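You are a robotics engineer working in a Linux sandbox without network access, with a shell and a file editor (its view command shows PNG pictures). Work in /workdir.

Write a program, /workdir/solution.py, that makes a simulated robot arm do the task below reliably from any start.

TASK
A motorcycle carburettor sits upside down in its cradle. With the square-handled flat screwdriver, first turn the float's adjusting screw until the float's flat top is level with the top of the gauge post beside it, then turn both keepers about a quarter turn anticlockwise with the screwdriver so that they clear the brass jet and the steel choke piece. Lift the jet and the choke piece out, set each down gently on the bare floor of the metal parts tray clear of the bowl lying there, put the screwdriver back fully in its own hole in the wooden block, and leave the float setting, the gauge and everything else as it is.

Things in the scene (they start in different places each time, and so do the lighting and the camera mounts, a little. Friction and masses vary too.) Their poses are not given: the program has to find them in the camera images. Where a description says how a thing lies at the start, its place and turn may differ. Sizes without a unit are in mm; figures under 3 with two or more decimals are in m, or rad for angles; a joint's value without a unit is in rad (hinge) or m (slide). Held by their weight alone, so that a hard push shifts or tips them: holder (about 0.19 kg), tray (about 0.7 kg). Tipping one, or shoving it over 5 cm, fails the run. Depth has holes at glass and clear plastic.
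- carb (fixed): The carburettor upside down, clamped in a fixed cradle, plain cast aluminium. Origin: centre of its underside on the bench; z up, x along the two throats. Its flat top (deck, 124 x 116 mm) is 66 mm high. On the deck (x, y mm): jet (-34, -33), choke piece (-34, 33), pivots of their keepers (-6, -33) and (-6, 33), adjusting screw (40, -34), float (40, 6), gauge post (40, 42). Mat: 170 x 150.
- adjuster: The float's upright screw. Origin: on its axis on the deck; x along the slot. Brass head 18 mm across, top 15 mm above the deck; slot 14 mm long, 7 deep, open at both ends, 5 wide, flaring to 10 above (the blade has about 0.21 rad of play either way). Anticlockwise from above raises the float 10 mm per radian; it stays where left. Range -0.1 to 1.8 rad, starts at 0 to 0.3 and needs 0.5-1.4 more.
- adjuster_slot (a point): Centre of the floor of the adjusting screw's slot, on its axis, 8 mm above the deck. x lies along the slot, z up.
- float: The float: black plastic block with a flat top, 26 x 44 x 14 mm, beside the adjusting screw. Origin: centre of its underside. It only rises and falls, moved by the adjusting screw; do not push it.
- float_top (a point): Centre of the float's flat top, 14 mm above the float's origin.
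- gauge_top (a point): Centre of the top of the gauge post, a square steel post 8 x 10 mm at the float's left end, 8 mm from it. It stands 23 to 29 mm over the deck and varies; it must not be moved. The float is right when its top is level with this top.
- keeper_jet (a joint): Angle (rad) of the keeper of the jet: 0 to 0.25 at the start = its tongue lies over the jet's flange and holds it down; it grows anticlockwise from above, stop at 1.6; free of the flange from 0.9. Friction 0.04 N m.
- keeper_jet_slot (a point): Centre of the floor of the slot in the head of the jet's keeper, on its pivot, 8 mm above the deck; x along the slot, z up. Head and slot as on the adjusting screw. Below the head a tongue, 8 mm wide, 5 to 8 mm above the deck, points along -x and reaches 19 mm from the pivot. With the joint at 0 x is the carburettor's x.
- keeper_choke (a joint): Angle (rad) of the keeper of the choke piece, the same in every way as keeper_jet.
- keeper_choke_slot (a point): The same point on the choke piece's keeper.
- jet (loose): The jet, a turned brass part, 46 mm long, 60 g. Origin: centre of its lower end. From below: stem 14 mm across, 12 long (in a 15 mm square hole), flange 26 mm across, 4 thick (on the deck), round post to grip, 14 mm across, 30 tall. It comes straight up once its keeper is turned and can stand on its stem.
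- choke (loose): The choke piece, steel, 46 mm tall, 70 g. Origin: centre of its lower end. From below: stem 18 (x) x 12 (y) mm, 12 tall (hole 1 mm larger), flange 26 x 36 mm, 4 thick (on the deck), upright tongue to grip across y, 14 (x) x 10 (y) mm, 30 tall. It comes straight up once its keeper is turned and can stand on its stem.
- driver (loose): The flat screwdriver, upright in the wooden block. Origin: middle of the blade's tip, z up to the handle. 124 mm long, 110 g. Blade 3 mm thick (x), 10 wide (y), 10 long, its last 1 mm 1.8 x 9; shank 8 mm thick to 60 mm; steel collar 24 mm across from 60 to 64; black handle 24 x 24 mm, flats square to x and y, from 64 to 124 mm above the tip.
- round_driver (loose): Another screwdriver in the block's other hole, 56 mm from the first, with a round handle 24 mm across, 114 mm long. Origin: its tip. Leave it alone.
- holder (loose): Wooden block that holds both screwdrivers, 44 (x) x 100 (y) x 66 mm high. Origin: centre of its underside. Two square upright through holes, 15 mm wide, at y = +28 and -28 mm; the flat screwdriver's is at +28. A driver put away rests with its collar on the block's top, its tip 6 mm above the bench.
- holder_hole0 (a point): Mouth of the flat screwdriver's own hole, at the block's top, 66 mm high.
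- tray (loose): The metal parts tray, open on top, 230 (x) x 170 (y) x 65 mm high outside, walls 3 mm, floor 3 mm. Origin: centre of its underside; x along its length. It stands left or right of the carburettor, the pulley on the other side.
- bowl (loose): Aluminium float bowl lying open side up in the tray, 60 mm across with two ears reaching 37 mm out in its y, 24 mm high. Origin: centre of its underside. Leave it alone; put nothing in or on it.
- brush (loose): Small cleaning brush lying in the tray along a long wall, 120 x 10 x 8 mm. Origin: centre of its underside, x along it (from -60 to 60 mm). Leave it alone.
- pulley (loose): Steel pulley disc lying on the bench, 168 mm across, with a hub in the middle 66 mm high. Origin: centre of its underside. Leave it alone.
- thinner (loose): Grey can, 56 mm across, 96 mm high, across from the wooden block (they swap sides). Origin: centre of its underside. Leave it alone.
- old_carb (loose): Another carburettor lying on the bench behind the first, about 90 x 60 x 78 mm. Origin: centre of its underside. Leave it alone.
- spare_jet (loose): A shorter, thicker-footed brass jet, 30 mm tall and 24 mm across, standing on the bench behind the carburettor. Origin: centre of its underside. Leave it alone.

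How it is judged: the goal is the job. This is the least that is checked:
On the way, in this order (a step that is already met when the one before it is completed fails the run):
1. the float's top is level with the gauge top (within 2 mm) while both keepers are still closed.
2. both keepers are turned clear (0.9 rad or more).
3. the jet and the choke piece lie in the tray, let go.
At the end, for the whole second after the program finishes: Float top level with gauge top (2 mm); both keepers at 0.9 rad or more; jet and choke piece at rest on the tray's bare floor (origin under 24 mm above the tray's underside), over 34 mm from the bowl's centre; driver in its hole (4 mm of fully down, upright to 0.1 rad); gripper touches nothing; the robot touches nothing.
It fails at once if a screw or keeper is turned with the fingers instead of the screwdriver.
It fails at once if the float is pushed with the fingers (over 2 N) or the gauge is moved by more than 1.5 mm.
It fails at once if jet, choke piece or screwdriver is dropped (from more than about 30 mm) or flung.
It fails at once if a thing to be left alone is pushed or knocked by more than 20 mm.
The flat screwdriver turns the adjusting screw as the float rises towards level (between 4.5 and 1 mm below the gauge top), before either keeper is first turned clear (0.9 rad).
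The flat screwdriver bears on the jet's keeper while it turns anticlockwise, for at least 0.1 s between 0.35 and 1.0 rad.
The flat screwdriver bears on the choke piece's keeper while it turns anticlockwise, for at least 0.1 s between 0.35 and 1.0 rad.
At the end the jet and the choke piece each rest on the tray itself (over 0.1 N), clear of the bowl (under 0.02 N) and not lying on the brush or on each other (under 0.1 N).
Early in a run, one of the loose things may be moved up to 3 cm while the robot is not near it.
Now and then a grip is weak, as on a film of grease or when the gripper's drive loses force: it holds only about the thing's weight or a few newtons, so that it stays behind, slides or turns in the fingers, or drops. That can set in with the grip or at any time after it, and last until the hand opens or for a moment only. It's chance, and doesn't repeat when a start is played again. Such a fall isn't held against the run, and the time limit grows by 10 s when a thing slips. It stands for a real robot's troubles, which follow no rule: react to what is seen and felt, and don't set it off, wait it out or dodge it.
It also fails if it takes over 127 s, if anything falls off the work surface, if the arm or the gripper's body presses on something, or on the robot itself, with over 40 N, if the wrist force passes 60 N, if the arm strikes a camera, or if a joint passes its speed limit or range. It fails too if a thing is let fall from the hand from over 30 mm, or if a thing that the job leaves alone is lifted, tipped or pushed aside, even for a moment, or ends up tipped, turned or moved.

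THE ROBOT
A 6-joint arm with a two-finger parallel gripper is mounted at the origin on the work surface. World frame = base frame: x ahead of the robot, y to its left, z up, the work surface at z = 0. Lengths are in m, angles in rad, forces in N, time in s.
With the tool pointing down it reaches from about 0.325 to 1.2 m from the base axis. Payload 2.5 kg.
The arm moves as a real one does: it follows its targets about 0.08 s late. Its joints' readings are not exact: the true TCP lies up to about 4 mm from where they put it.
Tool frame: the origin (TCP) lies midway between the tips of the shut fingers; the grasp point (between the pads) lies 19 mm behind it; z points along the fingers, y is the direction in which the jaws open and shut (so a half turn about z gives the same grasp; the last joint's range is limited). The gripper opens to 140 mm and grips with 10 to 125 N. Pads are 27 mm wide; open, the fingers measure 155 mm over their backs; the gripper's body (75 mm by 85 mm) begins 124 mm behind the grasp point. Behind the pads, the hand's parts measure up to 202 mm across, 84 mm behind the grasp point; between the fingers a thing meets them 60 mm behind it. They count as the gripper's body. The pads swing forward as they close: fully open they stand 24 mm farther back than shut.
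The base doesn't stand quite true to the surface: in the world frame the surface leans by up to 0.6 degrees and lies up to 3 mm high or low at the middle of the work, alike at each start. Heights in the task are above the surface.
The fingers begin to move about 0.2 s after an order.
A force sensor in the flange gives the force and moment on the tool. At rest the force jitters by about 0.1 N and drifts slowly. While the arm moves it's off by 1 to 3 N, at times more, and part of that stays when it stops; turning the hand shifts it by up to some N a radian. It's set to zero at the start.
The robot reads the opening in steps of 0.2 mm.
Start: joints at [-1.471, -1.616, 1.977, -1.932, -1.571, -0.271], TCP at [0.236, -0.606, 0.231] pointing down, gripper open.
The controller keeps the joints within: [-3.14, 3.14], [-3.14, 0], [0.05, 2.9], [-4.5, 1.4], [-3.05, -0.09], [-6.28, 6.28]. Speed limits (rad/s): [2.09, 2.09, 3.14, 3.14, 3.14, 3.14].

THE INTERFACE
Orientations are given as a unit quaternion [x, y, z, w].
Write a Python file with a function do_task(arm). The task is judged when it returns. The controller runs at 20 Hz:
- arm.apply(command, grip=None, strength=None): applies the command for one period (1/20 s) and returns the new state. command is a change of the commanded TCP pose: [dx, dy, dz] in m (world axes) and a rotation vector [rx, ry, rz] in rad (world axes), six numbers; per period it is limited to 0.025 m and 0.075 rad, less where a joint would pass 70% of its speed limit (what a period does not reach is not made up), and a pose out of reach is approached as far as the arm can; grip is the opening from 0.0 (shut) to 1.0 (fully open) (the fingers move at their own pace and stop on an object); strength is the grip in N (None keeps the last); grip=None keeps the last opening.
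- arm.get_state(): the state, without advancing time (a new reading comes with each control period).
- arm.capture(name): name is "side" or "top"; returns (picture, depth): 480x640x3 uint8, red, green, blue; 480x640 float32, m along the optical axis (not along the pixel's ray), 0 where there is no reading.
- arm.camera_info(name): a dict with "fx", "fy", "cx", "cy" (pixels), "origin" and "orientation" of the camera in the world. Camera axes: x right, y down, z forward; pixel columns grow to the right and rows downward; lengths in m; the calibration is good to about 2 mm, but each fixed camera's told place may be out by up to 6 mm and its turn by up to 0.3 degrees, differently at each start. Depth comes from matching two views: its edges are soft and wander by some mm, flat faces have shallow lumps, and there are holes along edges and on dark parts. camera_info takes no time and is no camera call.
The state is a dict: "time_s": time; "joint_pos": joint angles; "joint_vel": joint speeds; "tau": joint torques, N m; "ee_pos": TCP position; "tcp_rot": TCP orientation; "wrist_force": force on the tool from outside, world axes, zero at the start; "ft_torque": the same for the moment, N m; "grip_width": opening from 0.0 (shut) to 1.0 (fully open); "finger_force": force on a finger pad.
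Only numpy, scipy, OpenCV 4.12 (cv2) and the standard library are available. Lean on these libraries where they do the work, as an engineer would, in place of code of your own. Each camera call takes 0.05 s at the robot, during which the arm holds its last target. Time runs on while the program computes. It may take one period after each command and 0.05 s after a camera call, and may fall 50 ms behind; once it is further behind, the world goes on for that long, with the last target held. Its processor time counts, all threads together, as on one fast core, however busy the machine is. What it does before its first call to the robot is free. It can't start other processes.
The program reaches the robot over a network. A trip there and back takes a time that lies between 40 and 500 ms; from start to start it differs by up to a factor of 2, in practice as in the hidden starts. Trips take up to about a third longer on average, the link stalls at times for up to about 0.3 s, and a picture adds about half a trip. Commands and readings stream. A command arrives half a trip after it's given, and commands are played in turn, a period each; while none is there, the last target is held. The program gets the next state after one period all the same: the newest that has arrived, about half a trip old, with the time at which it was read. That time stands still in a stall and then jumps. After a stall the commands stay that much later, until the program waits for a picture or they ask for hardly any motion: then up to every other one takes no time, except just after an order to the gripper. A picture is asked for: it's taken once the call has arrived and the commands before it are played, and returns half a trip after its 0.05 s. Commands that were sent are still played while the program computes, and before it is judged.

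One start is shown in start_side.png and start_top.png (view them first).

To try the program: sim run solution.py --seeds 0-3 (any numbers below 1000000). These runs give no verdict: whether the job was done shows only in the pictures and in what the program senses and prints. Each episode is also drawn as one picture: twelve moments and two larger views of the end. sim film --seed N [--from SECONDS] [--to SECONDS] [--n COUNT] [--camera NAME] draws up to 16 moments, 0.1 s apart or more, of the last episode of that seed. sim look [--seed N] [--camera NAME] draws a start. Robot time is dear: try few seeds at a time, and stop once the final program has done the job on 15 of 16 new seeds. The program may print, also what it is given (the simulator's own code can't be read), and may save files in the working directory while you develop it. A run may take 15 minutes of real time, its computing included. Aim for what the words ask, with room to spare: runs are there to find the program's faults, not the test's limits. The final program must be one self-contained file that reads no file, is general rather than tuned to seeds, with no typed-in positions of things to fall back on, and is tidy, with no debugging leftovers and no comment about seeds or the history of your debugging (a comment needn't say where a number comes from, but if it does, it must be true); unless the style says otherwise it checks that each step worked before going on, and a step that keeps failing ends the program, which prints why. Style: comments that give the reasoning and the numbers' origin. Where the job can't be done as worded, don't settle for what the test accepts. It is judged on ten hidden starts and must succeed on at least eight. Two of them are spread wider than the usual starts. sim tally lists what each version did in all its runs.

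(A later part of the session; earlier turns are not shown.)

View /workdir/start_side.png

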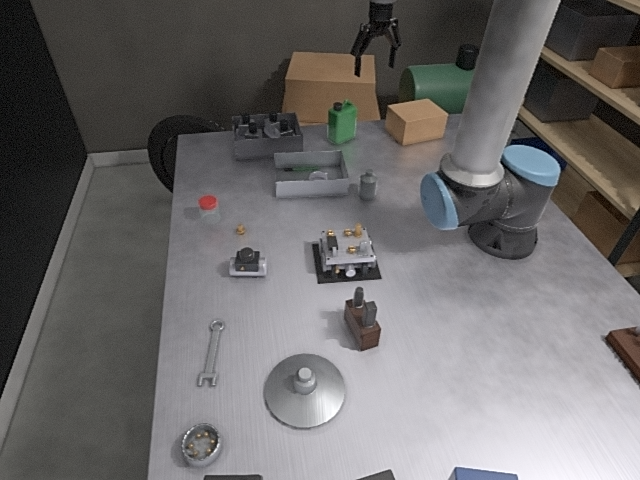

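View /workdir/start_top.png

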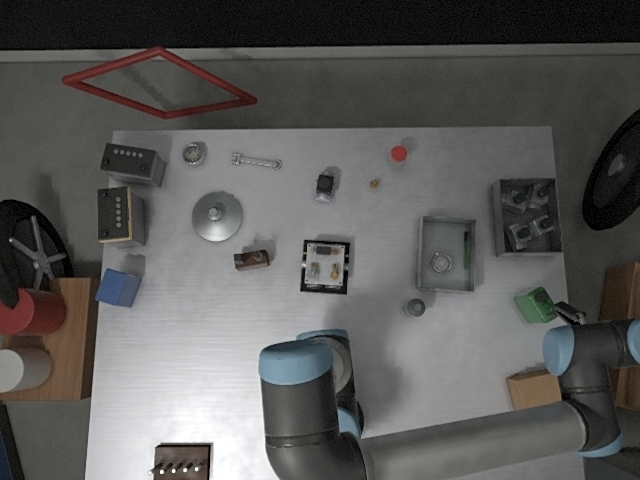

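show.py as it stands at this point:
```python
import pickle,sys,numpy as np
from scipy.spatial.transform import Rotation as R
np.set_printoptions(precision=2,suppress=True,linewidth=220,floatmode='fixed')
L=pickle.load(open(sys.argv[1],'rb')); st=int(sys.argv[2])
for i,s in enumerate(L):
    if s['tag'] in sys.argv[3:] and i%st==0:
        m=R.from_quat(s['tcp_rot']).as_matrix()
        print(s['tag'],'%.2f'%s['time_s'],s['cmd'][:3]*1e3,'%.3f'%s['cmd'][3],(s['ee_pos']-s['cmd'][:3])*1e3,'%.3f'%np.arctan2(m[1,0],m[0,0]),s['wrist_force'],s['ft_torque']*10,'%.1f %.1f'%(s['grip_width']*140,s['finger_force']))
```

```bash
cd /workdir; sed -i 's/speed=.6)/speed=.45)/; s/speed=.5)/speed=.45)/' e1_.py; cat per.py mot.py e1_.py > e1.py; sim run e1.py --seeds 1; python3 show.py log.pk 2 grasp lift deck gauge ins turn back deck2| sed -E 's/ +/ /g' > o.txt; wc o.txt; grep -E '^(grasp|lift|deck|deck2) ' o.txt
```

```bash
cd /workdir; grep -E '^(gauge|ins|turn|back) ' o.txt
```

```text
seed 1: ran (47.01 s, 0.41 s of it while the program computed)
  peaks (forces smoothed over 0.04 s; joint_speed as a share of its limit): {'wrist_N': 22.41, 'joint_speed': 0.52}
  printed:
    pinch [44.2 42.2 40.2 38.5 36.5 34.5] [-0.    0.    0.06  0.   -0.02  1.51] 10.735249999999997
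    pinch [22.3 20.1 18.3 16.1 14.1 12.8] [ 0.   -0.05 -0.01 -0.02  0.01 -0.2 ] -0.0
    [-0.00442072  0.00591295] 0.0008215065157965153 [ 0.00220712 -0.01177168  0.        ] [-0.00055921 -0.00963549  0.01679814]
    deck [ 0.59524297 -0.04708686  0.14634294] 0.14300000000000002
    gauge 0.027237161221876555
    gauge 0.02721426925331963
    ins None
    deck [ 0.59530202 -0.04709883  0.14642506] 0.1463429432414359
seed 1 drawn, picture: /workdir/pics/film_24_1.png
1 run
  262  5140 29379 o.txt
grasp 14.28 [ 414.17 -202.59 82.82] 1.510 [-0.05 0.04 -0.05] 1.510 [-2.91 7.41 0.28] [0.59 0.37 0.89] 55.9 0.0
grasp 14.39 [ 414.17 -202.59 82.82] 1.510 [0.00 0.00 0.00] 1.510 [-2.90 7.24 0.14] [0.26 0.26 0.96] 55.9 0.0
grasp 14.50 [ 414.17 -202.59 82.82] 1.510 [ 0.00 0.00 -0.00] 1.510 [-3.07 7.39 0.07] [0.07 0.12 0.83] 55.9 0.0
grasp 14.59 [ 414.17 -202.59 82.82] 1.510 [ 0.00 -0.00 0.01] 1.510 [-2.95 7.31 0.24] [0.61 0.36 0.75] 55.9 0.0
grasp 14.69 [ 414.17 -202.59 82.82] 1.510 [-0.00 0.01 0.00] 1.510 [-3.00 7.10 0.05] [0.31 0.26 1.08] 55.9 0.0
grasp 14.78 [ 414.17 -202.59 82.82] 1.510 [-0.01 0.00 -0.00] 1.510 [-3.02 7.19 0.38] [0.46 0.02 0.79] 55.9 0.0
grasp 14.90 [ 414.17 -202.59 82.82] 1.510 [0.00 0.01 0.00] 1.510 [-3.04 7.47 0.14] [0.32 0.14 0.93] 50.4 0.0
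grasp 14.98 [ 414.17 -202.59 82.82] 1.510 [ 0.01 -0.01 0.01] 1.510 [-2.94 7.48 0.20] [0.31 0.01 0.91] 45.3 0.0
grasp 15.10 [ 414.17 -202.59 82.82] 1.510 [-0.00 -0.00 0.01] 1.510 [-2.94 7.03 0.24] [0.44 0.30 1.01] 38.5 0.0
grasp 15.20 [ 414.17 -202.59 82.82] 1.510 [-0.00 -0.00 0.00] 1.510 [-2.91 7.20 0.19] [0.44 0.04 1.12] 32.3 0.0
grasp 15.30 [ 414.17 -202.59 82.82] 1.510 [0.02 0.01 0.01] 1.510 [-3.24 7.32 0.08] [0.34 0.33 0.93] 26.3 0.0
grasp 15.40 [ 414.17 -202.59 82.82] 1.510 [ 0.04 -0.03 0.05] 1.510 [-2.85 7.67 1.42] [1.67 0.58 0.89] 23.6 20.1
grasp 15.49 [ 414.17 -202.59 82.82] 1.510 [ 0.04 -0.04 0.06] 1.510 [-2.91 7.51 1.39] [1.43 0.51 0.66] 23.6 20.1
grasp 15.60 [ 414.17 -202.59 82.82] 1.510 [ 0.05 -0.04 0.07] 1.510 [-2.95 7.39 1.36] [1.53 0.51 0.72] 23.6 20.1
grasp 15.70 [ 414.17 -202.59 82.82] 1.510 [ 0.04 -0.03 0.06] 1.510 [-2.95 7.28 1.30] [1.52 0.56 0.87] 23.6 20.1
grasp 15.79 [ 414.17 -202.59 82.82] 1.510 [ 0.05 -0.03 0.07] 1.510 [-2.87 7.46 1.44] [1.40 0.77 0.76] 23.6 20.1
lift 15.90 [ 414.17 -202.59 84.56] 1.510 [ 0.03 -0.03 -1.69] 1.510 [-2.90 7.51 1.49] [1.36 0.59 0.88] 23.6 20.1
lift 15.99 [ 414.17 -202.59 97.91] 1.510 [ 0.05 -0.05 -15.02] 1.510 [-2.90 7.36 1.34] [1.47 0.46 0.81] 23.6 20.1
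lift 16.10 [ 414.17 -202.59 121.55] 1.510 [ 0.04 -0.02 -38.67] 1.510 [-2.86 7.54 1.52] [1.40 0.44 0.81] 23.6 20.1
lift 16.20 [ 414.17 -202.59 150.05] 1.510 [ 0.04 -0.03 -67.17] 1.510 [-3.22 7.50 1.31] [1.47 0.67 1.03] 23.6 20.1
lift 16.29 [ 414.17 -202.59 176.91] 1.510 [ -0.10 0.10 -93.54] 1.510 [-2.75 7.27 -1.80] [ 0.28 -0.10 0.86] 23.6 19.9
lift 16.40 [ 414.17 -202.59 195.95] 1.510 [ -0.43 0.44 -104.26] 1.510 [-3.13 7.12 -3.19] [0.44 0.27 0.98] 23.6 19.9
lift 16.50 [ 414.17 -202.59 202.82] 1.510 [ -0.32 0.32 -91.86] 1.510 [-3.24 6.90 -2.73] [0.21 0.25 1.01] 23.6 19.9
lift 16.60 [ 414.17 -202.59 202.82] 1.510 [ -0.07 0.06 -65.22] 1.510 [-3.16 7.27 -1.58] [0.26 0.13 0.79] 23.6 19.9
lift 16.69 [ 414.17 -202.59 202.82] 1.510 [ 0.15 -0.16 -39.54] 1.510 [-2.20 6.69 -0.24] [0.35 0.18 0.92] 23.6 19.9
lift 16.79 [ 414.17 -202.59 202.82] 1.510 [ 0.30 -0.31 -16.19] 1.510 [-3.22 7.12 0.48] [0.35 0.26 0.83] 23.6 19.8
lift 16.89 [ 414.17 -202.59 202.82] 1.510 [ 0.38 -0.39 -2.88] 1.510 [-2.61 6.74 0.88] [0.17 0.10 0.90] 23.9 7.2
lift 17.00 [ 414.17 -202.59 202.82] 1.510 [ 0.17 -0.18 0.07] 1.510 [-3.27 7.01 -0.65] [0.24 0.34 1.00] 23.4 25.5
lift 17.09 [ 414.17 -202.59 202.82] 1.510 [ 0.02 -0.01 0.02] 1.510 [-3.21 6.79 -1.12] [0.41 0.21 0.90] 23.4 25.5
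lift 17.20 [ 414.17 -202.59 202.82] 1.510 [-0.05 0.04 -0.07] 1.510 [-3.05 6.98 -1.02] [0.36 0.06 0.91] 23.4 25.5
deck 19.60 [595.20 -47.09 147.00] 0.077 [ 0.36 -0.12 48.15] 0.077 [1.21 4.54 1.21] [ 0.17 -0.10 1.02] 23.4 25.5
deck 19.70 [595.20 -47.09 147.00] 0.077 [ 0.21 -0.04 30.06] 0.077 [ 0.75 3.82 -0.38] [ 0.15 -0.20 0.56] 23.4 25.5
deck 19.79 [595.20 -47.09 147.00] 0.077 [-0.13 0.05 13.65] 0.077 [ 2.28 3.84 -1.71] [ 0.01 -0.32 0.84] 23.4 25.5
deck 19.90 [595.20 -47.09 147.00] 0.077 [-0.46 0.16 2.01] 0.077 [ 1.46 4.85 -2.50] [ 0.22 -0.14 0.72] 23.4 25.5
deck 19.99 [595.20 -47.09 147.00] 0.077 [-0.39 0.14 -0.19] 0.077 [ 1.45 4.52 -0.95] [ 0.24 -0.21 0.54] 23.4 25.5
deck 20.10 [595.20 -47.09 147.00] 0.077 [-0.14 0.05 -0.16] 0.077 [ 1.33 4.62 -1.04] [ 0.05 -0.26 0.77] 23.4 25.5
deck 20.20 [595.20 -47.09 147.00] 0.077 [-0.07 0.04 -0.10] 0.077 [ 1.35 4.74 -0.55] [ 0.30 -0.12 0.73] 23.4 25.5
deck 20.27 [595.20 -47.09 146.80] 0.077 [-0.07 0.05 0.11] 0.077 [ 1.33 4.74 -0.89] [ 0.29 -0.17 0.54] 23.4 25.5
deck 20.39 [595.20 -47.09 146.60] 0.077 [-0.08 0.03 0.32] 0.077 [ 1.48 4.61 -0.57] [0.06 0.04 0.67] 23.4 25.5
deck 20.50 [595.20 -47.09 146.40] 0.077 [-0.09 0.02 0.51] 0.077 [ 1.32 4.66 -0.83] [ 0.06 -0.22 0.85] 23.4 25.5
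deck 20.60 [595.20 -47.09 146.20] 0.077 [-0.09 0.03 0.71] 0.077 [ 1.15 4.81 -0.85] [ 0.29 -0.15 0.87] 23.4 25.5
deck 20.70 [595.20 -47.09 146.00] 0.077 [-0.07 0.02 0.81] 0.077 [ 1.35 4.55 -0.56] [0.12 0.15 0.81] 23.4 25.5
deck 20.80 [595.20 -47.09 145.80] 0.077 [-0.07 0.04 0.82] 0.077 [ 1.28 4.25 -0.67] [ 0.18 -0.03 0.85] 23.4 25.5
deck 20.90 [595.20 -47.09 145.60] 0.077 [-0.08 0.03 0.81] 0.077 [1.22 4.12 0.11] [0.45 0.16 0.71] 23.4 25.6
deck 21.00 [595.20 -47.09 145.40] 0.077 [0.05 0.01 0.94] 0.077 [0.66 4.79 2.53] [2.05 2.61 0.85] 23.4 25.9
deck 21.10 [595.20 -47.09 145.40] 0.077 [ 0.13 -0.04 0.89] 0.077 [0.32 4.77 4.42] [2.62 4.26 0.98] 23.4 26.1
deck 21.20 [595.20 -47.09 145.40] 0.077 [ 0.23 -0.07 0.82] 0.077 [0.03 5.25 6.45] [4.05 6.63 0.74] 23.4 26.3
deck 21.30 [595.20 -47.09 145.40] 0.077 [ 0.35 -0.11 0.76] 0.077 [-0.20 5.23 8.06] [3.71 6.60 0.72] 23.4 26.5
deck 21.38 [595.20 -47.09 145.40] 0.077 [ 0.42 -0.13 0.71] 0.077 [-0.64 5.33 9.94] [4.67 8.88 0.85] 23.4 26.7
deck 21.47 [595.20 -47.09 145.40] 0.077 [ 0.46 -0.15 0.68] 0.077 [-1.01 5.55 10.44] [ 5.35 10.05 0.85] 23.4 26.8
deck 21.60 [595.20 -47.09 145.40] 0.077 [ 0.48 -0.14 0.68] 0.077 [-1.09 5.56 10.41] [ 5.33 10.24 0.66] 23.4 26.8
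deck 21.69 [595.20 -47.09 145.60] 0.077 [ 0.47 -0.15 0.49] 0.077 [-1.05 5.85 10.58] [ 5.32 10.19 0.81] 23.4 26.8
deck 21.80 [595.20 -47.09 145.80] 0.077 [ 0.46 -0.14 0.29] 0.077 [-1.04 5.59 10.65] [ 5.18 10.06 0.69] 23.4 26.8
deck 21.90 [595.20 -47.09 146.00] 0.077 [ 0.47 -0.14 0.08] 0.077 [-0.77 5.81 10.63] [ 5.27 10.15 0.85] 23.4 26.8
deck 21.97 [595.20 -47.09 146.20] 0.077 [ 0.47 -0.14 -0.12] 0.077 [-0.96 5.71 10.54] [ 5.40 10.04 0.90] 23.4 26.8
deck 22.10 [595.20 -47.09 146.40] 0.077 [ 0.42 -0.13 -0.27] 0.077 [-0.46 5.36 8.64] [3.76 8.26 0.51] 23.4 26.6
deck 22.20 [595.20 -47.09 146.60] 0.077 [ 0.35 -0.12 -0.39] 0.077 [0.01 4.87 6.61] [2.63 5.78 0.71] 23.4 26.3
deck 22.29 [595.20 -47.09 146.80] 0.077 [ 0.25 -0.09 -0.53] 0.077 [0.65 4.66 4.62] [1.81 3.58 0.77] 23.4 26.1
deck 22.39 [595.20 -47.09 147.00] 0.077 [ 0.16 -0.06 -0.67] 0.077 [1.22 4.49 2.52] [0.29 1.56 0.83] 23.4 25.9
deck 22.49 [595.20 -47.09 147.00] 0.077 [ 0.08 -0.05 -0.59] 0.077 [1.57 4.29 0.74] [-0.61 -0.55 0.68] 23.4 25.7
deck 22.59 [595.20 -47.09 147.00] 0.077 [-0.02 0.02 -0.51] 0.077 [ 1.39 4.64 -0.19] [ 0.04 -0.08 0.87] 23.4 25.6
deck 22.71 [595.20 -47.09 147.00] 0.077 [-0.07 0.04 -0.34] 0.077 [ 1.47 4.70 -0.64] [ 0.31 -0.01 0.98] 23.4 25.6
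deck 22.81 [595.20 -47.09 147.00] 0.077 [-0.07 0.01 -0.15] 0.077 [ 1.65 4.77 -0.42] [ 0.39 -0.29 0.90] 23.4 25.6
deck 22.90 [595.20 -47.09 147.00] 0.077 [-0.07 0.02 -0.09] 0.077 [ 1.68 4.74 -0.37] [ 0.19 -0.08 0.70] 23.4 25.6
deck2 41.88 [595.20 -47.09 148.34] 0.077 [ 0.28 -0.09 43.99] 0.077 [1.71 4.05 1.28] [ 0.11 -0.30 0.83] 22.5 64.6
deck2 41.97 [595.20 -47.09 148.34] 0.077 [ 0.30 -0.09 34.36] 0.077 [1.55 4.21 0.84] [ 0.09 -0.20 0.61] 22.5 64.6
deck2 42.08 [595.20 -47.09 148.34] 0.077 [ 0.03 -0.01 16.24] 0.077 [ 1.10 4.11 -0.97] [0.20 0.06 0.74] 22.5 64.6
deck2 42.19 [595.20 -47.09 148.34] 0.077 [-0.31 0.13 3.51] 0.077 [ 1.21 4.44 -1.62] [0.00 0.08 0.63] 22.5 64.6
deck2 42.30 [595.20 -47.09 148.34] 0.077 [-0.40 0.14 -0.14] 0.077 [ 1.60 4.58 -0.94] [ 0.23 -0.30 1.05] 22.5 64.6
deck2 42.39 [595.20 -47.09 148.34] 0.077 [-0.17 0.05 -0.18] 0.077 [ 1.41 4.70 -0.36] [ 0.21 -0.19 0.74] 22.5 64.6
deck2 42.49 [595.20 -47.09 148.34] 0.077 [-0.08 0.03 -0.11] 0.077 [ 1.36 4.81 -0.59] [ 0.27 -0.09 0.65] 22.5 64.6
deck2 42.58 [595.20 -47.09 147.94] 0.077 [-0.08 0.04 0.32] 0.077 [ 1.35 4.69 -0.35] [ 0.17 -0.18 0.87] 22.5 64.6
deck2 42.68 [595.20 -47.09 147.54] 0.077 [-0.08 0.02 0.72] 0.077 [ 1.36 4.80 -0.65] [ 0.09 -0.02 0.78] 22.5 64.6
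deck2 42.79 [595.20 -47.09 147.14] 0.077 [-0.07 0.03 1.12] 0.077 [ 1.23 4.76 -0.64] [ 0.39 -0.28 0.82] 22.5 64.6
deck2 42.89 [595.20 -47.09 146.74] 0.077 [-0.07 0.03 1.50] 0.077 [ 1.15 4.90 -0.55] [ 0.20 -0.26 1.06] 22.5 64.6
deck2 42.97 [595.20 -47.09 146.34] 0.077 [-0.06 0.03 1.75] 0.077 [ 1.61 4.52 -0.76] [ 0.20 -0.04 0.85] 22.5 64.6
deck2 43.08 [595.20 -47.09 145.94] 0.077 [-0.07 0.03 1.74] 0.077 [ 1.30 4.56 -0.54] [ 0.10 -0.15 0.84] 22.5 64.6
deck2 43.19 [595.20 -47.09 145.54] 0.077 [-0.07 0.03 1.66] 0.077 [ 1.29 5.00 -0.57] [ 0.28 -0.18 0.84] 22.5 64.6
deck2 43.28 [595.20 -47.09 145.14] 0.077 [-0.09 0.02 1.69] 0.077 [ 0.93 5.07 -0.47] [ 0.21 -0.20 0.89] 22.5 64.6
deck2 43.38 [595.20 -47.09 144.74] 0.077 [-0.03 0.01 1.75] 0.077 [0.78 5.06 2.56] [1.81 1.62 0.84] 22.5 65.0
deck2 43.49 [595.20 -47.09 144.54] 0.077 [ 0.19 -0.04 1.81] 0.077 [0.01 5.81 7.15] [4.34 6.81 0.78] 22.5 65.5
deck2 43.60 [595.20 -47.09 144.54] 0.077 [ 0.43 -0.15 1.70] 0.077 [-0.53 5.91 10.80] [5.52 9.52 0.82] 22.5 65.9
deck2 43.69 [595.20 -47.09 144.54] 0.077 [ 0.62 -0.17 1.58] 0.077 [-1.57 6.09 14.62] [ 7.45 13.77 0.82] 22.5 66.4
deck2 43.78 [595.20 -47.09 144.54] 0.077 [ 0.78 -0.23 1.47] 0.077 [-2.43 7.08 18.68] [ 9.98 18.28 0.79] 22.5 66.8
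deck2 43.89 [595.20 -47.09 144.54] 0.077 [ 1.05 -0.42 1.42] 0.077 [-0.16 4.55 17.97] [1.50 8.27 0.62] 22.5 66.7
deck2 43.99 [595.20 -47.09 144.54] 0.077 [ 1.13 -0.46 1.42] 0.077 [-0.37 4.77 17.90] [1.52 7.85 0.70] 22.5 66.7
deck2 44.08 [595.20 -47.09 144.74] 0.077 [ 1.13 -0.47 1.23] 0.077 [-0.27 4.62 17.87] [1.60 7.53 0.74] 22.5 66.7
deck2 44.18 [595.20 -47.09 145.14] 0.077 [ 1.14 -0.47 0.84] 0.077 [-0.48 4.85 17.84] [1.66 7.73 0.63] 22.5 66.7
deck2 44.28 [595.20 -47.09 145.54] 0.077 [ 1.13 -0.46 0.43] 0.077 [-0.26 4.66 17.58] [1.67 7.83 0.63] 22.5 66.7
deck2 44.38 [595.20 -47.09 145.94] 0.077 [ 1.13 -0.47 0.02] 0.077 [-0.22 4.60 17.68] [1.49 7.80 0.75] 22.5 66.7
deck2 44.48 [595.20 -47.09 146.34] 0.077 [ 1.11 -0.46 -0.34] 0.077 [ 0.05 4.63 16.44] [0.97 7.06 0.83] 22.5 66.6
deck2 44.59 [595.20 -47.09 146.74] 0.077 [ 0.93 -0.41 -0.61] 0.077 [ 1.28 3.81 11.43] [-1.55 2.12 0.70] 22.5 66.0
deck2 44.68 [595.20 -47.09 147.14] 0.077 [ 0.76 -0.35 -0.87] 0.077 [2.09 3.28 7.20] [-3.78 -1.54 0.75] 22.5 65.6
deck2 44.79 [595.20 -47.09 147.54] 0.077 [ 0.56 -0.28 -1.13] 0.077 [2.53 3.70 3.54] [-2.02 -3.91 0.78] 22.5 65.2
deck2 44.88 [595.20 -47.09 147.74] 0.077 [ 0.33 -0.14 -1.23] 0.077 [2.05 3.78 1.46] [-0.58 -2.34 0.85] 22.5 64.9
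deck2 44.99 [595.20 -47.09 147.74] 0.077 [ 0.03 -0.02 -1.12] 0.077 [ 1.45 3.93 -0.73] [ 0.19 -0.09 0.80] 22.5 64.6
deck2 45.08 [595.20 -47.09 147.74] 0.077 [-0.08 0.03 -0.87] 0.077 [ 1.36 4.34 -1.01] [0.17 0.05 0.68] 22.5 64.6
deck2 45.19 [595.20 -47.09 147.74] 0.077 [-0.08 0.03 -0.44] 0.077 [ 1.40 4.23 -0.87] [ 0.09 -0.16 0.78] 22.5 64.6
deck2 45.27 [595.20 -47.09 147.74] 0.077 [-0.07 0.01 -0.17] 0.077 [ 1.36 4.27 -0.67] [ 0.06 -0.08 0.70] 22.5 64.6
```

```text
gauge 24.00 [616.90 -3.30 176.84] 0.077 [ -8.16 -17.55 9.44] 0.077 [ 2.04 5.64 -0.88] [ 0.95 -0.81 0.78] 23.4 25.6
gauge 24.07 [616.90 -3.30 176.84] 0.077 [-4.09 -8.88 9.52] 0.077 [ 1.55 5.50 -0.91] [ 1.97 -0.90 0.84] 23.4 25.6
gauge 24.20 [616.90 -3.30 176.84] 0.077 [-0.26 -0.59 8.84] 0.077 [1.61 5.31 0.64] [ 1.38 -0.48 0.88] 23.4 25.6
gauge 24.30 [616.90 -3.30 176.84] 0.077 [0.10 0.00 4.22] 0.077 [ 1.79 4.39 -0.72] [ 0.36 -0.28 0.90] 23.4 25.6
gauge 24.40 [616.90 -3.30 176.84] 0.077 [-0.26 0.10 0.29] 0.077 [ 1.47 5.00 -1.82] [ 0.12 -0.13 0.96] 23.4 25.6
gauge 24.50 [616.90 -3.30 176.84] 0.077 [-0.16 0.05 -0.16] 0.077 [ 1.44 5.01 -1.04] [ 0.00 -0.02 0.82] 23.4 25.6
gauge 24.60 [616.90 -3.30 176.84] 0.077 [-0.09 0.03 -0.11] 0.077 [ 1.37 4.90 -0.93] [ 0.22 -0.03 0.81] 23.4 25.6
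gauge 24.70 [616.90 -3.30 176.78] 0.077 [-0.08 0.02 -0.03] 0.077 [ 1.43 4.98 -0.80] [ 0.00 -0.08 0.65] 23.4 25.6
gauge 24.80 [616.90 -3.30 176.66] 0.077 [-0.09 0.03 0.08] 0.077 [ 1.43 5.02 -0.93] [ 0.38 -0.08 0.76] 23.4 25.6
gauge 24.90 [616.90 -3.30 176.54] 0.077 [-0.06 0.02 0.23] 0.077 [ 1.33 5.06 -1.06] [ 0.18 -0.02 0.91] 23.4 25.6
gauge 25.00 [616.90 -3.30 176.42] 0.077 [-0.07 0.03 0.33] 0.077 [ 1.53 4.80 -0.80] [ 0.25 -0.28 0.91] 23.4 25.6
gauge 25.09 [616.90 -3.30 176.30] 0.077 [-0.07 0.01 0.45] 0.077 [ 1.75 4.77 -0.70] [ 0.37 -0.14 0.75] 23.4 25.6
gauge 25.20 [616.90 -3.30 176.18] 0.077 [-0.06 0.03 0.45] 0.077 [ 1.54 4.97 -0.68] [ 0.23 -0.00 0.78] 23.4 25.6
gauge 25.30 [616.90 -3.30 176.06] 0.077 [-0.07 0.03 0.44] 0.077 [ 1.53 5.06 -0.66] [ 0.19 -0.29 0.83] 23.4 25.6
gauge 25.40 [616.90 -3.30 175.94] 0.077 [-0.09 0.03 0.43] 0.077 [ 1.50 4.99 -0.64] [ 0.20 -0.09 0.91] 23.4 25.6
gauge 25.48 [616.90 -3.30 175.82] 0.077 [-0.07 0.02 0.47] 0.077 [ 1.50 4.89 -0.83] [ 0.25 -0.38 0.75] 23.4 25.6
gauge 25.59 [616.90 -3.30 175.70] 0.077 [-0.08 0.02 0.45] 0.077 [ 1.44 5.12 -0.70] [ 0.28 -0.04 0.88] 23.4 25.6
gauge 25.70 [616.90 -3.30 175.58] 0.077 [-0.08 0.02 0.44] 0.077 [ 1.80 5.02 -0.77] [ 0.36 -0.10 0.89] 23.4 25.6
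gauge 25.80 [616.90 -3.30 175.46] 0.077 [-0.07 0.02 0.45] 0.077 [ 1.71 5.07 -0.66] [0.40 0.02 0.88] 23.4 25.6
gauge 25.89 [616.90 -3.30 175.34] 0.077 [-0.07 0.01 0.47] 0.077 [ 1.60 5.15 -0.74] [ 0.16 -0.24 1.05] 23.4 25.6
gauge 26.00 [616.90 -3.30 175.22] 0.077 [-0.08 0.02 0.44] 0.077 [ 1.76 5.03 -0.68] [ 0.11 -0.21 0.70] 23.4 25.6
gauge 26.11 [616.90 -3.30 175.10] 0.077 [-0.08 0.02 0.43] 0.077 [ 1.67 4.77 -0.80] [0.24 0.02 0.74] 23.4 25.6
gauge 26.20 [616.90 -3.30 174.98] 0.077 [-0.08 0.02 0.44] 0.077 [ 1.60 5.06 -0.89] [ 0.31 -0.10 0.97] 23.4 25.6
gauge 26.31 [616.90 -3.30 174.86] 0.077 [-0.07 0.02 0.43] 0.077 [ 1.79 4.75 -0.93] [ 0.37 -0.21 0.73] 23.4 25.6
gauge 26.41 [616.90 -3.30 174.74] 0.077 [-0.08 0.03 0.44] 0.077 [ 1.65 4.76 -0.95] [ 0.25 -0.13 0.71] 23.4 25.6
gauge 26.49 [616.90 -3.30 174.62] 0.077 [-0.08 0.03 0.45] 0.077 [ 1.68 4.73 -1.07] [ 0.29 -0.06 0.93] 23.4 25.6
gauge 26.59 [616.90 -3.30 174.50] 0.077 [-0.07 0.01 0.45] 0.077 [ 1.58 4.89 -0.88] [ 0.23 -0.19 0.78] 23.4 25.6
gauge 26.71 [616.90 -3.30 174.38] 0.077 [-0.07 0.02 0.45] 0.077 [ 1.44 4.60 -0.77] [0.14 0.08 0.75] 23.4 25.6
gauge 26.79 [616.90 -3.30 174.26] 0.077 [-0.07 0.02 0.47] 0.077 [ 1.69 4.70 -0.64] [ 0.25 -0.04 0.83] 23.4 25.6
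gauge 26.90 [616.90 -3.30 174.14] 0.077 [-0.07 0.03 0.46] 0.077 [ 1.71 4.79 -0.55] [ 0.38 -0.13 0.69] 23.4 25.6
gauge 26.99 [616.90 -3.30 174.02] 0.077 [-0.06 0.02 0.46] 0.077 [ 1.72 4.82 -0.89] [ 0.23 -0.14 0.72] 23.4 25.6
gauge 27.08 [616.90 -3.30 173.90] 0.077 [-0.07 0.03 0.46] 0.077 [ 1.72 4.43 -0.85] [ 0.15 -0.07 0.89] 23.4 25.6
gauge 27.20 [616.90 -3.30 173.78] 0.077 [-0.07 0.03 0.44] 0.077 [ 1.69 4.44 -0.81] [-0.00 -0.23 0.83] 23.4 25.6
gauge 27.30 [616.90 -3.30 173.66] 0.077 [-0.08 0.03 0.44] 0.077 [ 1.65 4.54 -1.06] [ 0.17 -0.02 0.73] 23.4 25.6
gauge 27.40 [616.90 -3.30 173.54] 0.077 [-0.07 0.04 0.45] 0.077 [ 1.77 4.67 -1.01] [ 0.18 -0.06 0.69] 23.4 25.6
gauge 27.50 [616.90 -3.30 173.42] 0.077 [-0.07 0.02 0.45] 0.077 [ 1.37 4.51 -1.03] [ 0.27 -0.12 0.94] 23.4 25.6
gauge 27.60 [616.90 -3.30 173.30] 0.077 [-0.07 0.03 0.45] 0.077 [ 1.59 4.48 -0.97] [ 0.27 -0.06 0.78] 23.4 25.6
gauge 27.70 [616.90 -3.30 173.18] 0.077 [-0.08 0.02 0.46] 0.077 [ 1.55 4.48 -0.44] [0.47 0.11 0.73] 23.4 25.6
gauge 27.80 [616.90 -3.30 173.06] 0.077 [-0.02 0.02 0.52] 0.077 [1.24 4.77 0.61] [0.99 1.28 0.74] 23.4 25.7
gauge 27.89 [616.91 -3.30 173.79] 0.077 [ 0.03 -0.01 -0.24] 0.077 [0.99 4.97 1.91] [1.62 2.39 0.83] 23.4 25.8
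gauge 27.98 [616.92 -3.29 174.58] 0.077 [ 0.05 -0.01 -1.05] 0.077 [0.66 5.07 2.82] [1.91 3.40 0.86] 23.4 25.9
gauge 28.08 [616.92 -3.29 174.58] 0.077 [ 0.10 -0.02 -1.11] 0.077 [0.56 5.23 4.14] [2.39 4.88 0.68] 23.4 26.1
gauge 28.18 [616.92 -3.29 174.58] 0.077 [ 0.20 -0.05 -1.12] 0.077 [0.85 4.97 4.70] [1.76 4.11 0.78] 23.4 26.1
gauge 28.30 [616.92 -3.29 174.58] 0.077 [ 0.09 -0.04 -0.98] 0.077 [ 1.79 4.59 -0.19] [-0.07 0.39 0.90] 23.4 25.6
gauge 28.40 [616.92 -3.29 174.58] 0.077 [-0.04 0.01 -0.25] 0.077 [ 2.06 4.26 -0.82] [ 0.22 -0.14 0.69] 23.4 25.6
gauge 28.50 [616.92 -3.29 174.58] 0.077 [-0.03 0.02 -0.06] 0.077 [ 1.77 4.23 -0.77] [ 0.15 -0.16 0.76] 23.4 25.6
gauge 28.57 [616.92 -3.29 174.58] 0.077 [-0.07 0.02 -0.08] 0.077 [ 1.73 3.98 -1.02] [ 0.08 -0.13 0.68] 23.4 25.6
gauge 28.70 [616.92 -3.29 174.52] 0.077 [-0.08 0.03 -0.02] 0.077 [ 1.82 4.08 -1.03] [ 0.33 -0.03 0.90] 23.4 25.6
gauge 28.80 [616.92 -3.29 174.40] 0.077 [-0.07 0.02 0.11] 0.077 [ 1.58 4.16 -0.86] [0.16 0.16 0.69] 23.4 25.6
gauge 28.90 [616.92 -3.29 174.28] 0.077 [-0.08 0.02 0.21] 0.077 [ 1.81 4.38 -0.94] [ 0.26 -0.04 0.80] 23.4 25.6
gauge 29.00 [616.92 -3.29 174.16] 0.077 [-0.07 0.03 0.33] 0.077 [ 1.78 4.22 -0.81] [ 0.19 -0.01 0.70] 23.4 25.6
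gauge 29.10 [616.92 -3.29 174.04] 0.077 [-0.08 0.03 0.42] 0.077 [ 1.69 4.31 -1.08] [ 0.17 -0.03 0.75] 23.4 25.6
gauge 29.20 [616.92 -3.29 173.92] 0.077 [-0.08 0.03 0.43] 0.077 [ 1.85 4.24 -0.81] [ 0.27 -0.10 0.59] 23.4 25.6
gauge 29.30 [616.92 -3.29 173.80] 0.077 [-0.08 0.03 0.43] 0.077 [ 1.61 4.36 -1.01] [ 0.03 -0.10 0.88] 23.4 25.6
gauge 29.38 [616.92 -3.29 173.68] 0.077 [-0.07 0.02 0.48] 0.077 [ 1.66 4.29 -0.80] [ 0.05 -0.07 0.64] 23.4 25.6
gauge 29.47 [616.92 -3.29 173.56] 0.077 [-0.07 0.01 0.48] 0.077 [ 1.65 4.38 -0.93] [ 0.19 -0.39 0.58] 23.4 25.6
gauge 29.60 [616.92 -3.29 173.44] 0.077 [-0.08 0.02 0.43] 0.077 [ 1.78 4.39 -0.61] [ 0.20 -0.13 0.78] 23.4 25.6
gauge 29.69 [616.92 -3.29 173.32] 0.077 [-0.09 0.02 0.44] 0.077 [ 1.72 4.48 -0.84] [ 0.26 -0.09 0.76] 23.4 25.6
gauge 29.79 [616.92 -3.29 173.20] 0.077 [-0.08 0.03 0.45] 0.077 [ 1.63 4.44 -0.61] [-0.03 0.11 0.94] 23.4 25.6
gauge 29.90 [616.92 -3.29 173.08] 0.077 [-0.02 0.02 0.51] 0.077 [1.35 4.58 0.66] [0.93 1.16 0.82] 23.4 25.7
gauge 30.00 [616.92 -3.29 172.96] 0.077 [0.03 0.01 0.60] 0.077 [1.10 4.71 1.71] [1.32 2.52 0.52] 23.4 25.8
gauge 30.10 [616.95 -3.28 174.56] 0.077 [ 0.05 -0.02 -1.06] 0.077 [0.45 4.73 3.13] [1.93 3.48 0.68] 23.4 26.0
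ins 31.19 [622.73 -79.07 163.34] 0.227 [-0.19 7.32 22.91] 0.212 [ 1.75 4.13 -0.68] [-2.62 -0.27 0.93] 23.4 25.6
ins 31.30 [622.73 -79.07 163.34] 0.227 [ 0.06 0.59 22.23] 0.224 [1.26 4.05 0.51] [-1.25 -0.04 0.71] 23.4 25.6
ins 31.40 [622.73 -79.07 163.34] 0.227 [ 0.29 -0.16 15.95] 0.226 [1.10 5.02 0.76] [ 0.11 -0.17 0.79] 23.4 25.6
ins 31.50 [622.73 -79.07 163.34] 0.227 [-0.05 -0.02 5.55] 0.227 [ 0.91 4.92 -1.37] [ 0.10 -0.17 0.85] 23.4 25.6
ins 31.60 [622.73 -79.07 163.34] 0.227 [-0.39 0.15 0.26] 0.227 [ 0.63 5.33 -1.41] [ 0.28 -0.03 0.89] 23.4 25.6
ins 31.71 [622.73 -79.07 163.34] 0.227 [-0.17 0.07 -0.19] 0.227 [ 0.90 5.52 -0.66] [ 0.33 -0.25 1.10] 23.4 25.6
ins 31.80 [622.73 -79.07 163.34] 0.227 [-0.10 0.05 -0.13] 0.227 [ 0.69 5.52 -0.61] [ 0.27 -0.02 0.55] 23.4 25.6
ins 31.90 [622.73 -79.07 163.14] 0.227 [-0.08 0.03 0.12] 0.227 [ 0.63 5.29 -0.68] [0.22 0.00 0.96] 23.4 25.6
ins 31.97 [622.73 -79.07 162.74] 0.227 [-0.08 0.04 0.50] 0.227 [ 0.70 5.54 -0.46] [ 0.27 -0.05 0.84] 23.4 25.6
ins 32.10 [622.73 -79.07 162.34] 0.227 [-0.07 0.03 0.91] 0.227 [ 0.63 5.38 -0.80] [ 0.14 -0.13 1.00] 23.4 25.6
ins 32.20 [622.73 -79.07 161.94] 0.227 [-0.07 0.03 1.32] 0.227 [ 0.71 5.44 -0.56] [0.20 0.07 0.87] 23.4 25.6
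ins 32.29 [622.73 -79.07 161.54] 0.227 [-0.06 0.02 1.67] 0.227 [ 0.70 5.39 -0.31] [ 0.22 -0.16 0.88] 23.4 25.6
ins 32.40 [622.73 -79.07 161.14] 0.227 [-0.06 0.03 1.69] 0.227 [ 0.70 5.49 -0.61] [ 0.09 -0.09 1.11] 23.4 25.6
ins 32.50 [622.73 -79.07 160.74] 0.227 [-0.07 0.03 1.69] 0.227 [ 0.57 5.54 -0.44] [ 0.24 -0.24 0.97] 23.4 25.6
ins 32.60 [622.73 -79.07 160.34] 0.227 [-0.07 0.01 1.69] 0.227 [ 0.60 5.19 -0.61] [ 0.24 -0.18 0.92] 23.4 25.6
ins 32.69 [622.73 -79.07 159.94] 0.227 [-0.07 0.03 1.73] 0.227 [ 0.51 5.11 -0.34] [ 0.40 -0.28 0.88] 23.4 25.6
ins 32.79 [622.73 -79.07 159.54] 0.227 [-0.07 0.03 1.72] 0.227 [ 0.47 5.37 -0.37] [ 0.44 -0.02 0.91] 23.4 25.6
ins 32.88 [622.73 -79.07 159.14] 0.227 [-0.08 0.03 1.75] 0.227 [ 0.77 5.25 -0.25] [ 0.30 -0.27 1.02] 23.4 25.6
ins 32.99 [622.73 -79.07 158.74] 0.227 [-0.07 0.03 1.71] 0.227 [ 0.67 5.36 -0.15] [-0.02 -0.08 0.90] 23.4 25.6
ins 33.08 [622.73 -79.07 158.34] 0.227 [-0.07 0.03 1.75] 0.227 [ 0.62 5.06 -0.23] [0.31 0.05 0.75] 23.4 25.6
ins 33.18 [622.73 -79.07 157.94] 0.227 [-0.07 0.03 1.75] 0.227 [ 0.88 4.96 -0.07] [ 0.24 -0.18 0.95] 23.4 25.6
ins 33.30 [622.73 -79.07 157.54] 0.227 [-0.07 0.04 1.70] 0.227 [ 0.97 5.16 -0.13] [ 0.31 -0.02 0.90] 23.4 25.6
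ins 33.40 [622.73 -79.07 157.14] 0.227 [-0.07 0.03 1.69] 0.227 [ 0.78 4.83 -0.44] [ 0.20 -0.26 0.84] 23.4 25.6
ins 33.49 [622.73 -79.07 156.74] 0.227 [-0.08 0.04 1.72] 0.227 [ 0.62 5.18 -0.55] [ 0.28 -0.18 0.91] 23.4 25.6
ins 33.58 [622.73 -79.07 156.34] 0.227 [-0.07 0.03 1.77] 0.227 [ 0.55 5.16 -0.43] [ 0.36 -0.20 0.82] 23.4 25.6
ins 33.70 [622.73 -79.07 155.94] 0.227 [-0.07 0.03 1.69] 0.227 [ 0.86 5.12 -0.45] [-0.39 -0.21 0.91] 23.4 25.6
ins 33.79 [622.73 -79.07 155.54] 0.227 [-0.03 0.00 1.76] 0.227 [ 1.22 4.68 -0.21] [-1.63 -0.66 1.02] 23.4 25.6
ins 33.90 [622.73 -79.07 155.14] 0.227 [ 0.01 -0.06 1.78] 0.227 [1.07 4.48 0.57] [-2.69 -0.72 0.98] 23.4 25.7
ins 34.00 [622.73 -79.07 154.94] 0.227 [ 0.04 -0.08 1.62] 0.227 [ 1.72 3.76 -0.43] [-4.53 -2.33 0.82] 23.4 25.5
ins 34.09 [622.73 -79.07 154.94] 0.227 [ 0.03 -0.13 1.23] 0.227 [ 1.58 3.55 -0.37] [-5.51 -2.03 0.88] 23.4 25.6
ins 34.18 [622.73 -79.07 154.94] 0.227 [ 0.03 -0.13 0.86] 0.227 [ 1.77 3.69 -0.33] [-5.91 -2.00 0.95] 23.4 25.6
ins 34.30 [622.73 -79.07 154.94] 0.227 [ 0.05 -0.14 0.43] 0.227 [ 1.47 3.38 -0.11] [-6.41 -2.07 0.78] 23.4 25.6
ins 34.39 [622.73 -79.07 154.94] 0.227 [ 0.04 -0.16 0.11] 0.227 [ 1.45 3.32 -0.15] [-6.65 -2.36 0.84] 23.4 25.6
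turn 34.49 [622.73 -79.07 154.94] 0.227 [ 0.05 -0.16 0.06] 0.227 [ 1.33 3.33 -0.07] [-6.53 -2.19 0.98] 23.4 25.6
turn 34.60 [622.73 -79.07 154.94] 0.277 [ 0.04 -0.15 0.05] 0.227 [1.56 3.42 0.00] [-6.68 -2.27 0.82] 23.4 25.6
turn 34.69 [622.73 -79.07 154.94] 0.327 [ 0.05 -0.14 0.05] 0.227 [1.46 3.45 0.01] [-6.45 -2.31 0.88] 23.4 25.6
turn 34.80 [622.73 -79.07 154.94] 0.377 [ 0.06 -0.16 0.07] 0.227 [ 1.62 3.23 -0.06] [-6.36 -2.36 0.89] 23.4 25.6
turn 34.88 [622.73 -79.07 154.94] 0.427 [ 0.05 -0.13 0.04] 0.227 [1.43 3.49 0.13] [-6.15 -2.57 0.94] 22.5 64.5
turn 34.99 [622.73 -79.07 154.94] 0.477 [ 0.05 -0.12 0.02] 0.255 [1.46 3.80 0.23] [-3.88 -2.43 0.71] 22.5 64.7
turn 35.07 [622.73 -79.07 154.94] 0.527 [ 0.00 -0.05 -0.00] 0.290 [ 1.71 4.83 -0.38] [-2.52 -1.69 1.01] 22.5 64.6
turn 35.18 [622.73 -79.07 154.94] 0.577 [-0.03 -0.02 -0.04] 0.347 [ 1.18 4.32 -0.49] [-3.44 -2.23 0.73] 22.5 64.6
turn 35.30 [622.73 -79.07 154.94] 0.627 [ 0.03 -0.10 0.01] 0.406 [ 1.63 4.36 -0.78] [-5.59 -3.38 0.75] 22.5 64.6
turn 35.40 [622.73 -79.07 154.94] 0.677 [ 0.04 -0.14 0.01] 0.456 [ 1.43 4.13 -0.98] [-7.32 -4.09 0.97] 22.5 64.6
turn 35.49 [622.73 -79.07 154.94] 0.727 [ 0.09 -0.19 0.07] 0.501 [ 1.85 3.77 -0.63] [-8.93 -5.23 0.80] 22.5 64.6
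turn 35.60 [622.73 -79.07 154.94] 0.777 [ 0.14 -0.24 0.11] 0.555 [ 1.79 3.17 -0.73] [-10.61 -6.42 0.76] 22.5 64.6
turn 35.70 [622.73 -79.07 154.94] 0.827 [ 0.17 -0.28 0.14] 0.605 [ 2.06 3.27 -0.09] [-12.14 -7.18 0.86] 22.5 64.5
turn 35.81 [622.73 -79.07 154.94] 0.877 [ 0.17 -0.30 0.14] 0.660 [ 2.07 3.78 -0.49] [-12.06 -7.80 0.67] 22.5 64.6
turn 35.90 [622.73 -79.07 154.94] 0.927 [ 0.17 -0.29 0.14] 0.705 [ 1.38 3.75 -0.28] [-11.49 -6.71 0.48] 22.5 64.5
turn 36.00 [622.73 -79.07 154.94] 0.977 [ 0.16 -0.27 0.14] 0.755 [ 0.71 3.82 -0.52] [-11.05 -6.29 0.55] 22.5 64.5
turn 36.08 [622.73 -79.07 154.94] 1.027 [ 0.16 -0.28 0.14] 0.797 [ 0.80 4.19 -0.95] [-10.97 -6.24 0.59] 22.5 64.6
turn 36.21 [622.73 -79.07 154.94] 1.077 [ 0.18 -0.27 0.15] 0.860 [ 0.84 4.35 -0.79] [-10.32 -6.28 0.61] 22.5 64.6
turn 36.30 [622.73 -79.07 154.94] 1.127 [ 0.15 -0.25 0.14] 0.905 [ 0.31 4.60 -0.52] [-10.16 -6.05 0.52] 22.5 64.6
turn 36.40 [622.73 -79.07 154.94] 1.177 [ 0.18 -0.25 0.14] 0.955 [ 0.64 4.03 -0.29] [-9.76 -5.91 0.33] 22.5 64.7
turn 36.50 [622.73 -79.07 154.94] 1.227 [ 0.17 -0.25 0.14] 1.005 [ 0.51 4.66 -1.11] [-9.53 -5.48 0.49] 22.5 64.7
turn 36.61 [622.73 -79.07 154.94] 1.277 [ 0.16 -0.25 0.16] 1.060 [-0.36 4.90 -0.03] [-9.14 -5.35 0.41] 22.5 64.7
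turn 36.69 [622.73 -79.07 154.94] 1.327 [ 0.13 -0.22 0.12] 1.101 [-0.11 4.21 0.39] [-8.98 -5.07 0.30] 22.5 64.7
turn 36.80 [622.73 -79.07 154.94] 1.377 [ 0.14 -0.22 0.14] 1.156 [-0.92 4.89 -0.93] [-8.71 -4.65 0.42] 22.5 64.7
turn 36.89 [622.73 -79.07 154.94] 1.427 [ 0.15 -0.22 0.15] 1.201 [-1.41 4.75 0.02] [-8.57 -4.68 0.33] 22.5 64.7
turn 37.00 [622.73 -79.07 154.94] 1.477 [ 0.15 -0.22 0.15] 1.255 [-1.08 4.70 0.24] [-8.30 -4.25 0.40] 22.5 64.7
turn 37.10 [622.73 -79.07 154.94] 1.508 [ 0.14 -0.20 0.12] 1.305 [-1.48 5.47 -0.08] [-7.96 -3.85 0.43] 22.5 64.7
turn 37.20 [622.73 -79.07 154.94] 1.508 [ 0.13 -0.20 0.14] 1.355 [-1.12 5.42 -0.43] [-7.85 -3.38 0.50] 22.5 64.7
turn 37.29 [622.73 -79.07 154.94] 1.508 [ 0.13 -0.21 0.13] 1.401 [-1.41 5.43 0.31] [-7.88 -3.09 0.34] 22.5 64.7
turn 37.41 [622.73 -79.07 154.94] 1.508 [ 0.12 -0.19 0.13] 1.460 [-2.00 6.03 0.45] [-7.77 -2.57 0.56] 22.5 64.7
turn 37.50 [622.73 -79.07 154.94] 1.508 [ 0.10 -0.21 0.12] 1.497 [-2.14 5.66 0.40] [-7.63 -2.35 0.58] 22.5 64.7
turn 37.60 [622.73 -79.07 154.94] 1.508 [ 0.10 -0.20 0.12] 1.507 [-2.41 5.31 0.29] [-7.47 -1.95 0.53] 22.5 64.7
turn 37.70 [622.73 -79.07 154.94] 1.508 [ 0.10 -0.20 0.12] 1.508 [-2.48 5.20 0.26] [-7.58 -2.24 0.18] 22.5 64.7
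turn 37.80 [622.73 -79.07 154.94] 1.508 [ 0.11 -0.20 0.12] 1.508 [-2.32 5.37 0.30] [-7.77 -2.17 0.39] 22.5 64.7
back 37.90 [622.73 -79.07 154.94] 1.439 [ 0.10 -0.19 0.11] 1.508 [-2.55 5.26 0.08] [-7.53 -2.28 0.56] 22.5 64.7
back 38.00 [622.73 -79.07 154.94] 1.327 [ 0.10 -0.20 0.12] 1.508 [-2.28 5.34 0.27] [-7.65 -2.06 0.36] 22.5 64.7
back 38.10 [622.73 -79.07 156.52] 1.308 [ 0.10 -0.20 -1.46] 1.508 [-2.34 5.26 0.26] [-7.48 -2.16 0.42] 22.5 64.7
back 38.20 [622.73 -79.07 167.72] 1.308 [ 0.09 -0.21 -12.67] 1.507 [-2.16 5.25 0.04] [-7.64 -2.39 0.63] 22.5 64.7
back 38.30 [622.73 -79.07 183.56] 1.308 [ 0.11 -0.19 -28.51] 1.469 [-1.63 4.89 -0.47] [-6.92 -4.33 0.58] 22.5 64.7
back 38.39 [622.73 -79.07 194.77] 1.308 [ 0.12 -0.12 -39.73] 1.380 [-1.04 5.67 -0.31] [-3.50 -5.20 0.64] 22.5 64.6
back 38.51 [622.73 -79.07 196.34] 1.308 [ -0.06 -0.01 -40.46] 1.316 [-0.39 6.38 -2.48] [-3.13 -7.47 0.69] 22.5 64.6
back 38.60 [622.73 -79.07 196.34] 1.308 [ -0.41 0.15 -33.86] 1.309 [-2.11 7.23 -2.78] [0.64 0.35 0.91] 22.5 64.6
back 38.68 [622.73 -79.07 196.34] 1.308 [ -0.30 0.12 -22.36] 1.308 [-2.28 7.68 -1.45] [0.33 0.29 0.88] 22.5 64.6
back 38.80 [622.73 -79.07 196.34] 1.308 [ 0.16 -0.05 -6.13] 1.308 [-1.61 7.07 1.40] [0.42 0.06 0.88] 22.5 64.6
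back 38.88 [622.73 -79.07 196.34] 1.308 [ 0.33 -0.13 -0.74] 1.308 [-2.16 6.99 0.00] [0.30 0.22 0.81] 22.5 64.6
back 39.00 [622.73 -79.07 196.34] 1.308 [ 0.09 -0.04 0.07] 1.308 [-1.90 7.15 -0.73] [0.50 0.19 0.81] 22.5 64.6
back 39.08 [622.73 -79.07 196.34] 1.308 [-0.04 0.03 -0.03] 1.308 [-2.17 7.11 -1.08] [0.39 0.08 0.69] 22.5 64.6
back 39.79 [622.73 -79.07 196.34] 1.308 [-0.08 0.04 -0.11] 1.308 [-1.76 7.34 -0.77] [0.44 0.06 0.89] 22.5 64.6
back 39.85 [622.46 -78.73 196.34] 1.296 [ 0.20 -0.30 -0.10] 1.308 [-1.86 7.26 -0.86] [0.29 0.05 0.92] 22.5 64.6
back 39.99 [621.65 -77.72 196.34] 1.258 [ 1.00 -1.32 -0.10] 1.308 [-2.01 7.15 -0.61] [0.30 0.08 0.90] 22.5 64.6
back 40.09 [620.33 -76.10 196.34] 1.198 [ 2.33 -2.95 -0.08] 1.308 [-1.95 7.20 -0.77] [0.49 0.04 0.75] 22.5 64.6
back 40.19 [618.56 -73.92 196.34] 1.117 [ 4.10 -5.11 -0.08] 1.308 [-1.92 7.01 -0.73] [ 0.30 -0.02 0.85] 22.5 64.6
back 40.28 [616.40 -71.29 196.34] 1.018 [ 6.21 -7.63 -0.08] 1.305 [-2.08 7.37 -0.98] [0.14 0.09 0.95] 22.5 64.6
back 40.38 [613.93 -68.34 196.34] 0.906 [ 8.26 -10.10 -0.08] 1.285 [-2.09 7.41 -0.09] [ 0.20 -0.09 1.07] 22.5 64.6
back 40.49 [611.25 -65.17 196.34] 0.786 [ 9.88 -11.99 -0.12] 1.238 [-1.70 6.87 -1.13] [0.17 0.18 1.01] 22.5 64.6
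back 40.59 [608.48 -61.93 196.34] 0.661 [ 11.22 -13.44 -0.08] 1.171 [-1.38 6.84 -1.27] [0.23 0.05 0.90] 22.5 64.6
back 40.68 [605.71 -58.75 196.34] 0.538 [ 12.24 -14.49 -0.12] 1.092 [-1.13 6.36 -1.13] [ 0.19 -0.14 0.94] 22.5 64.6
back 40.79 [603.07 -55.76 196.34] 0.421 [ 12.47 -14.54 -0.08] 0.981 [-0.18 7.56 -0.64] [ 0.16 -0.02 0.96] 22.5 64.6
back 40.89 [600.67 -53.08 196.34] 0.316 [ 12.32 -14.19 -0.10] 0.867 [-0.18 7.28 -1.09] [ 0.47 -0.10 0.91] 22.5 64.6
back 40.99 [598.61 -50.80 196.34] 0.225 [ 11.69 -13.30 -0.08] 0.745 [ 0.14 6.56 -0.18] [ 0.27 -0.11 0.83] 22.5 64.6
back 41.09 [596.98 -49.02 196.34] 0.154 [ 10.53 -11.85 -0.07] 0.621 [ 0.76 6.39 -0.53] [ 0.32 -0.13 0.87] 22.5 64.6
back 41.19 [595.85 -47.80 196.34] 0.105 [ 8.92 -9.93 -0.10] 0.500 [ 1.08 5.74 -0.84] [ 0.39 -0.15 0.68] 22.5 64.6
back 41.30 [595.27 -47.17 196.34] 0.080 [ 6.74 -7.45 -0.08] 0.378 [ 1.34 5.80 -0.32] [0.41 0.06 0.82] 22.5 64.6
back 41.39 [595.20 -47.09 194.90] 0.077 [ 4.73 -5.20 1.37] 0.287 [ 0.75 5.35 -0.23] [0.24 0.13 0.95] 22.5 64.6
back 41.49 [595.20 -47.09 184.34] 0.077 [ 2.80 -3.08 11.91] 0.203 [ 1.53 5.12 -0.28] [0.54 0.05 0.77] 22.5 64.6
back 41.60 [595.20 -47.09 168.18] 0.077 [ 1.23 -1.38 28.08] 0.135 [ 1.71 4.17 -0.99] [0.30 0.14 0.57] 22.5 64.6
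back 41.69 [595.20 -47.09 153.96] 0.077 [ 0.39 -0.46 42.30] 0.098 [ 0.79 4.79 -0.68] [0.26 0.07 0.68] 22.5 64.6
back 41.79 [595.20 -47.09 148.34] 0.077 [ 0.05 -0.05 47.72] 0.080 [1.46 4.15 0.70] [ 0.30 -0.12 0.84] 22.5 64.6
```

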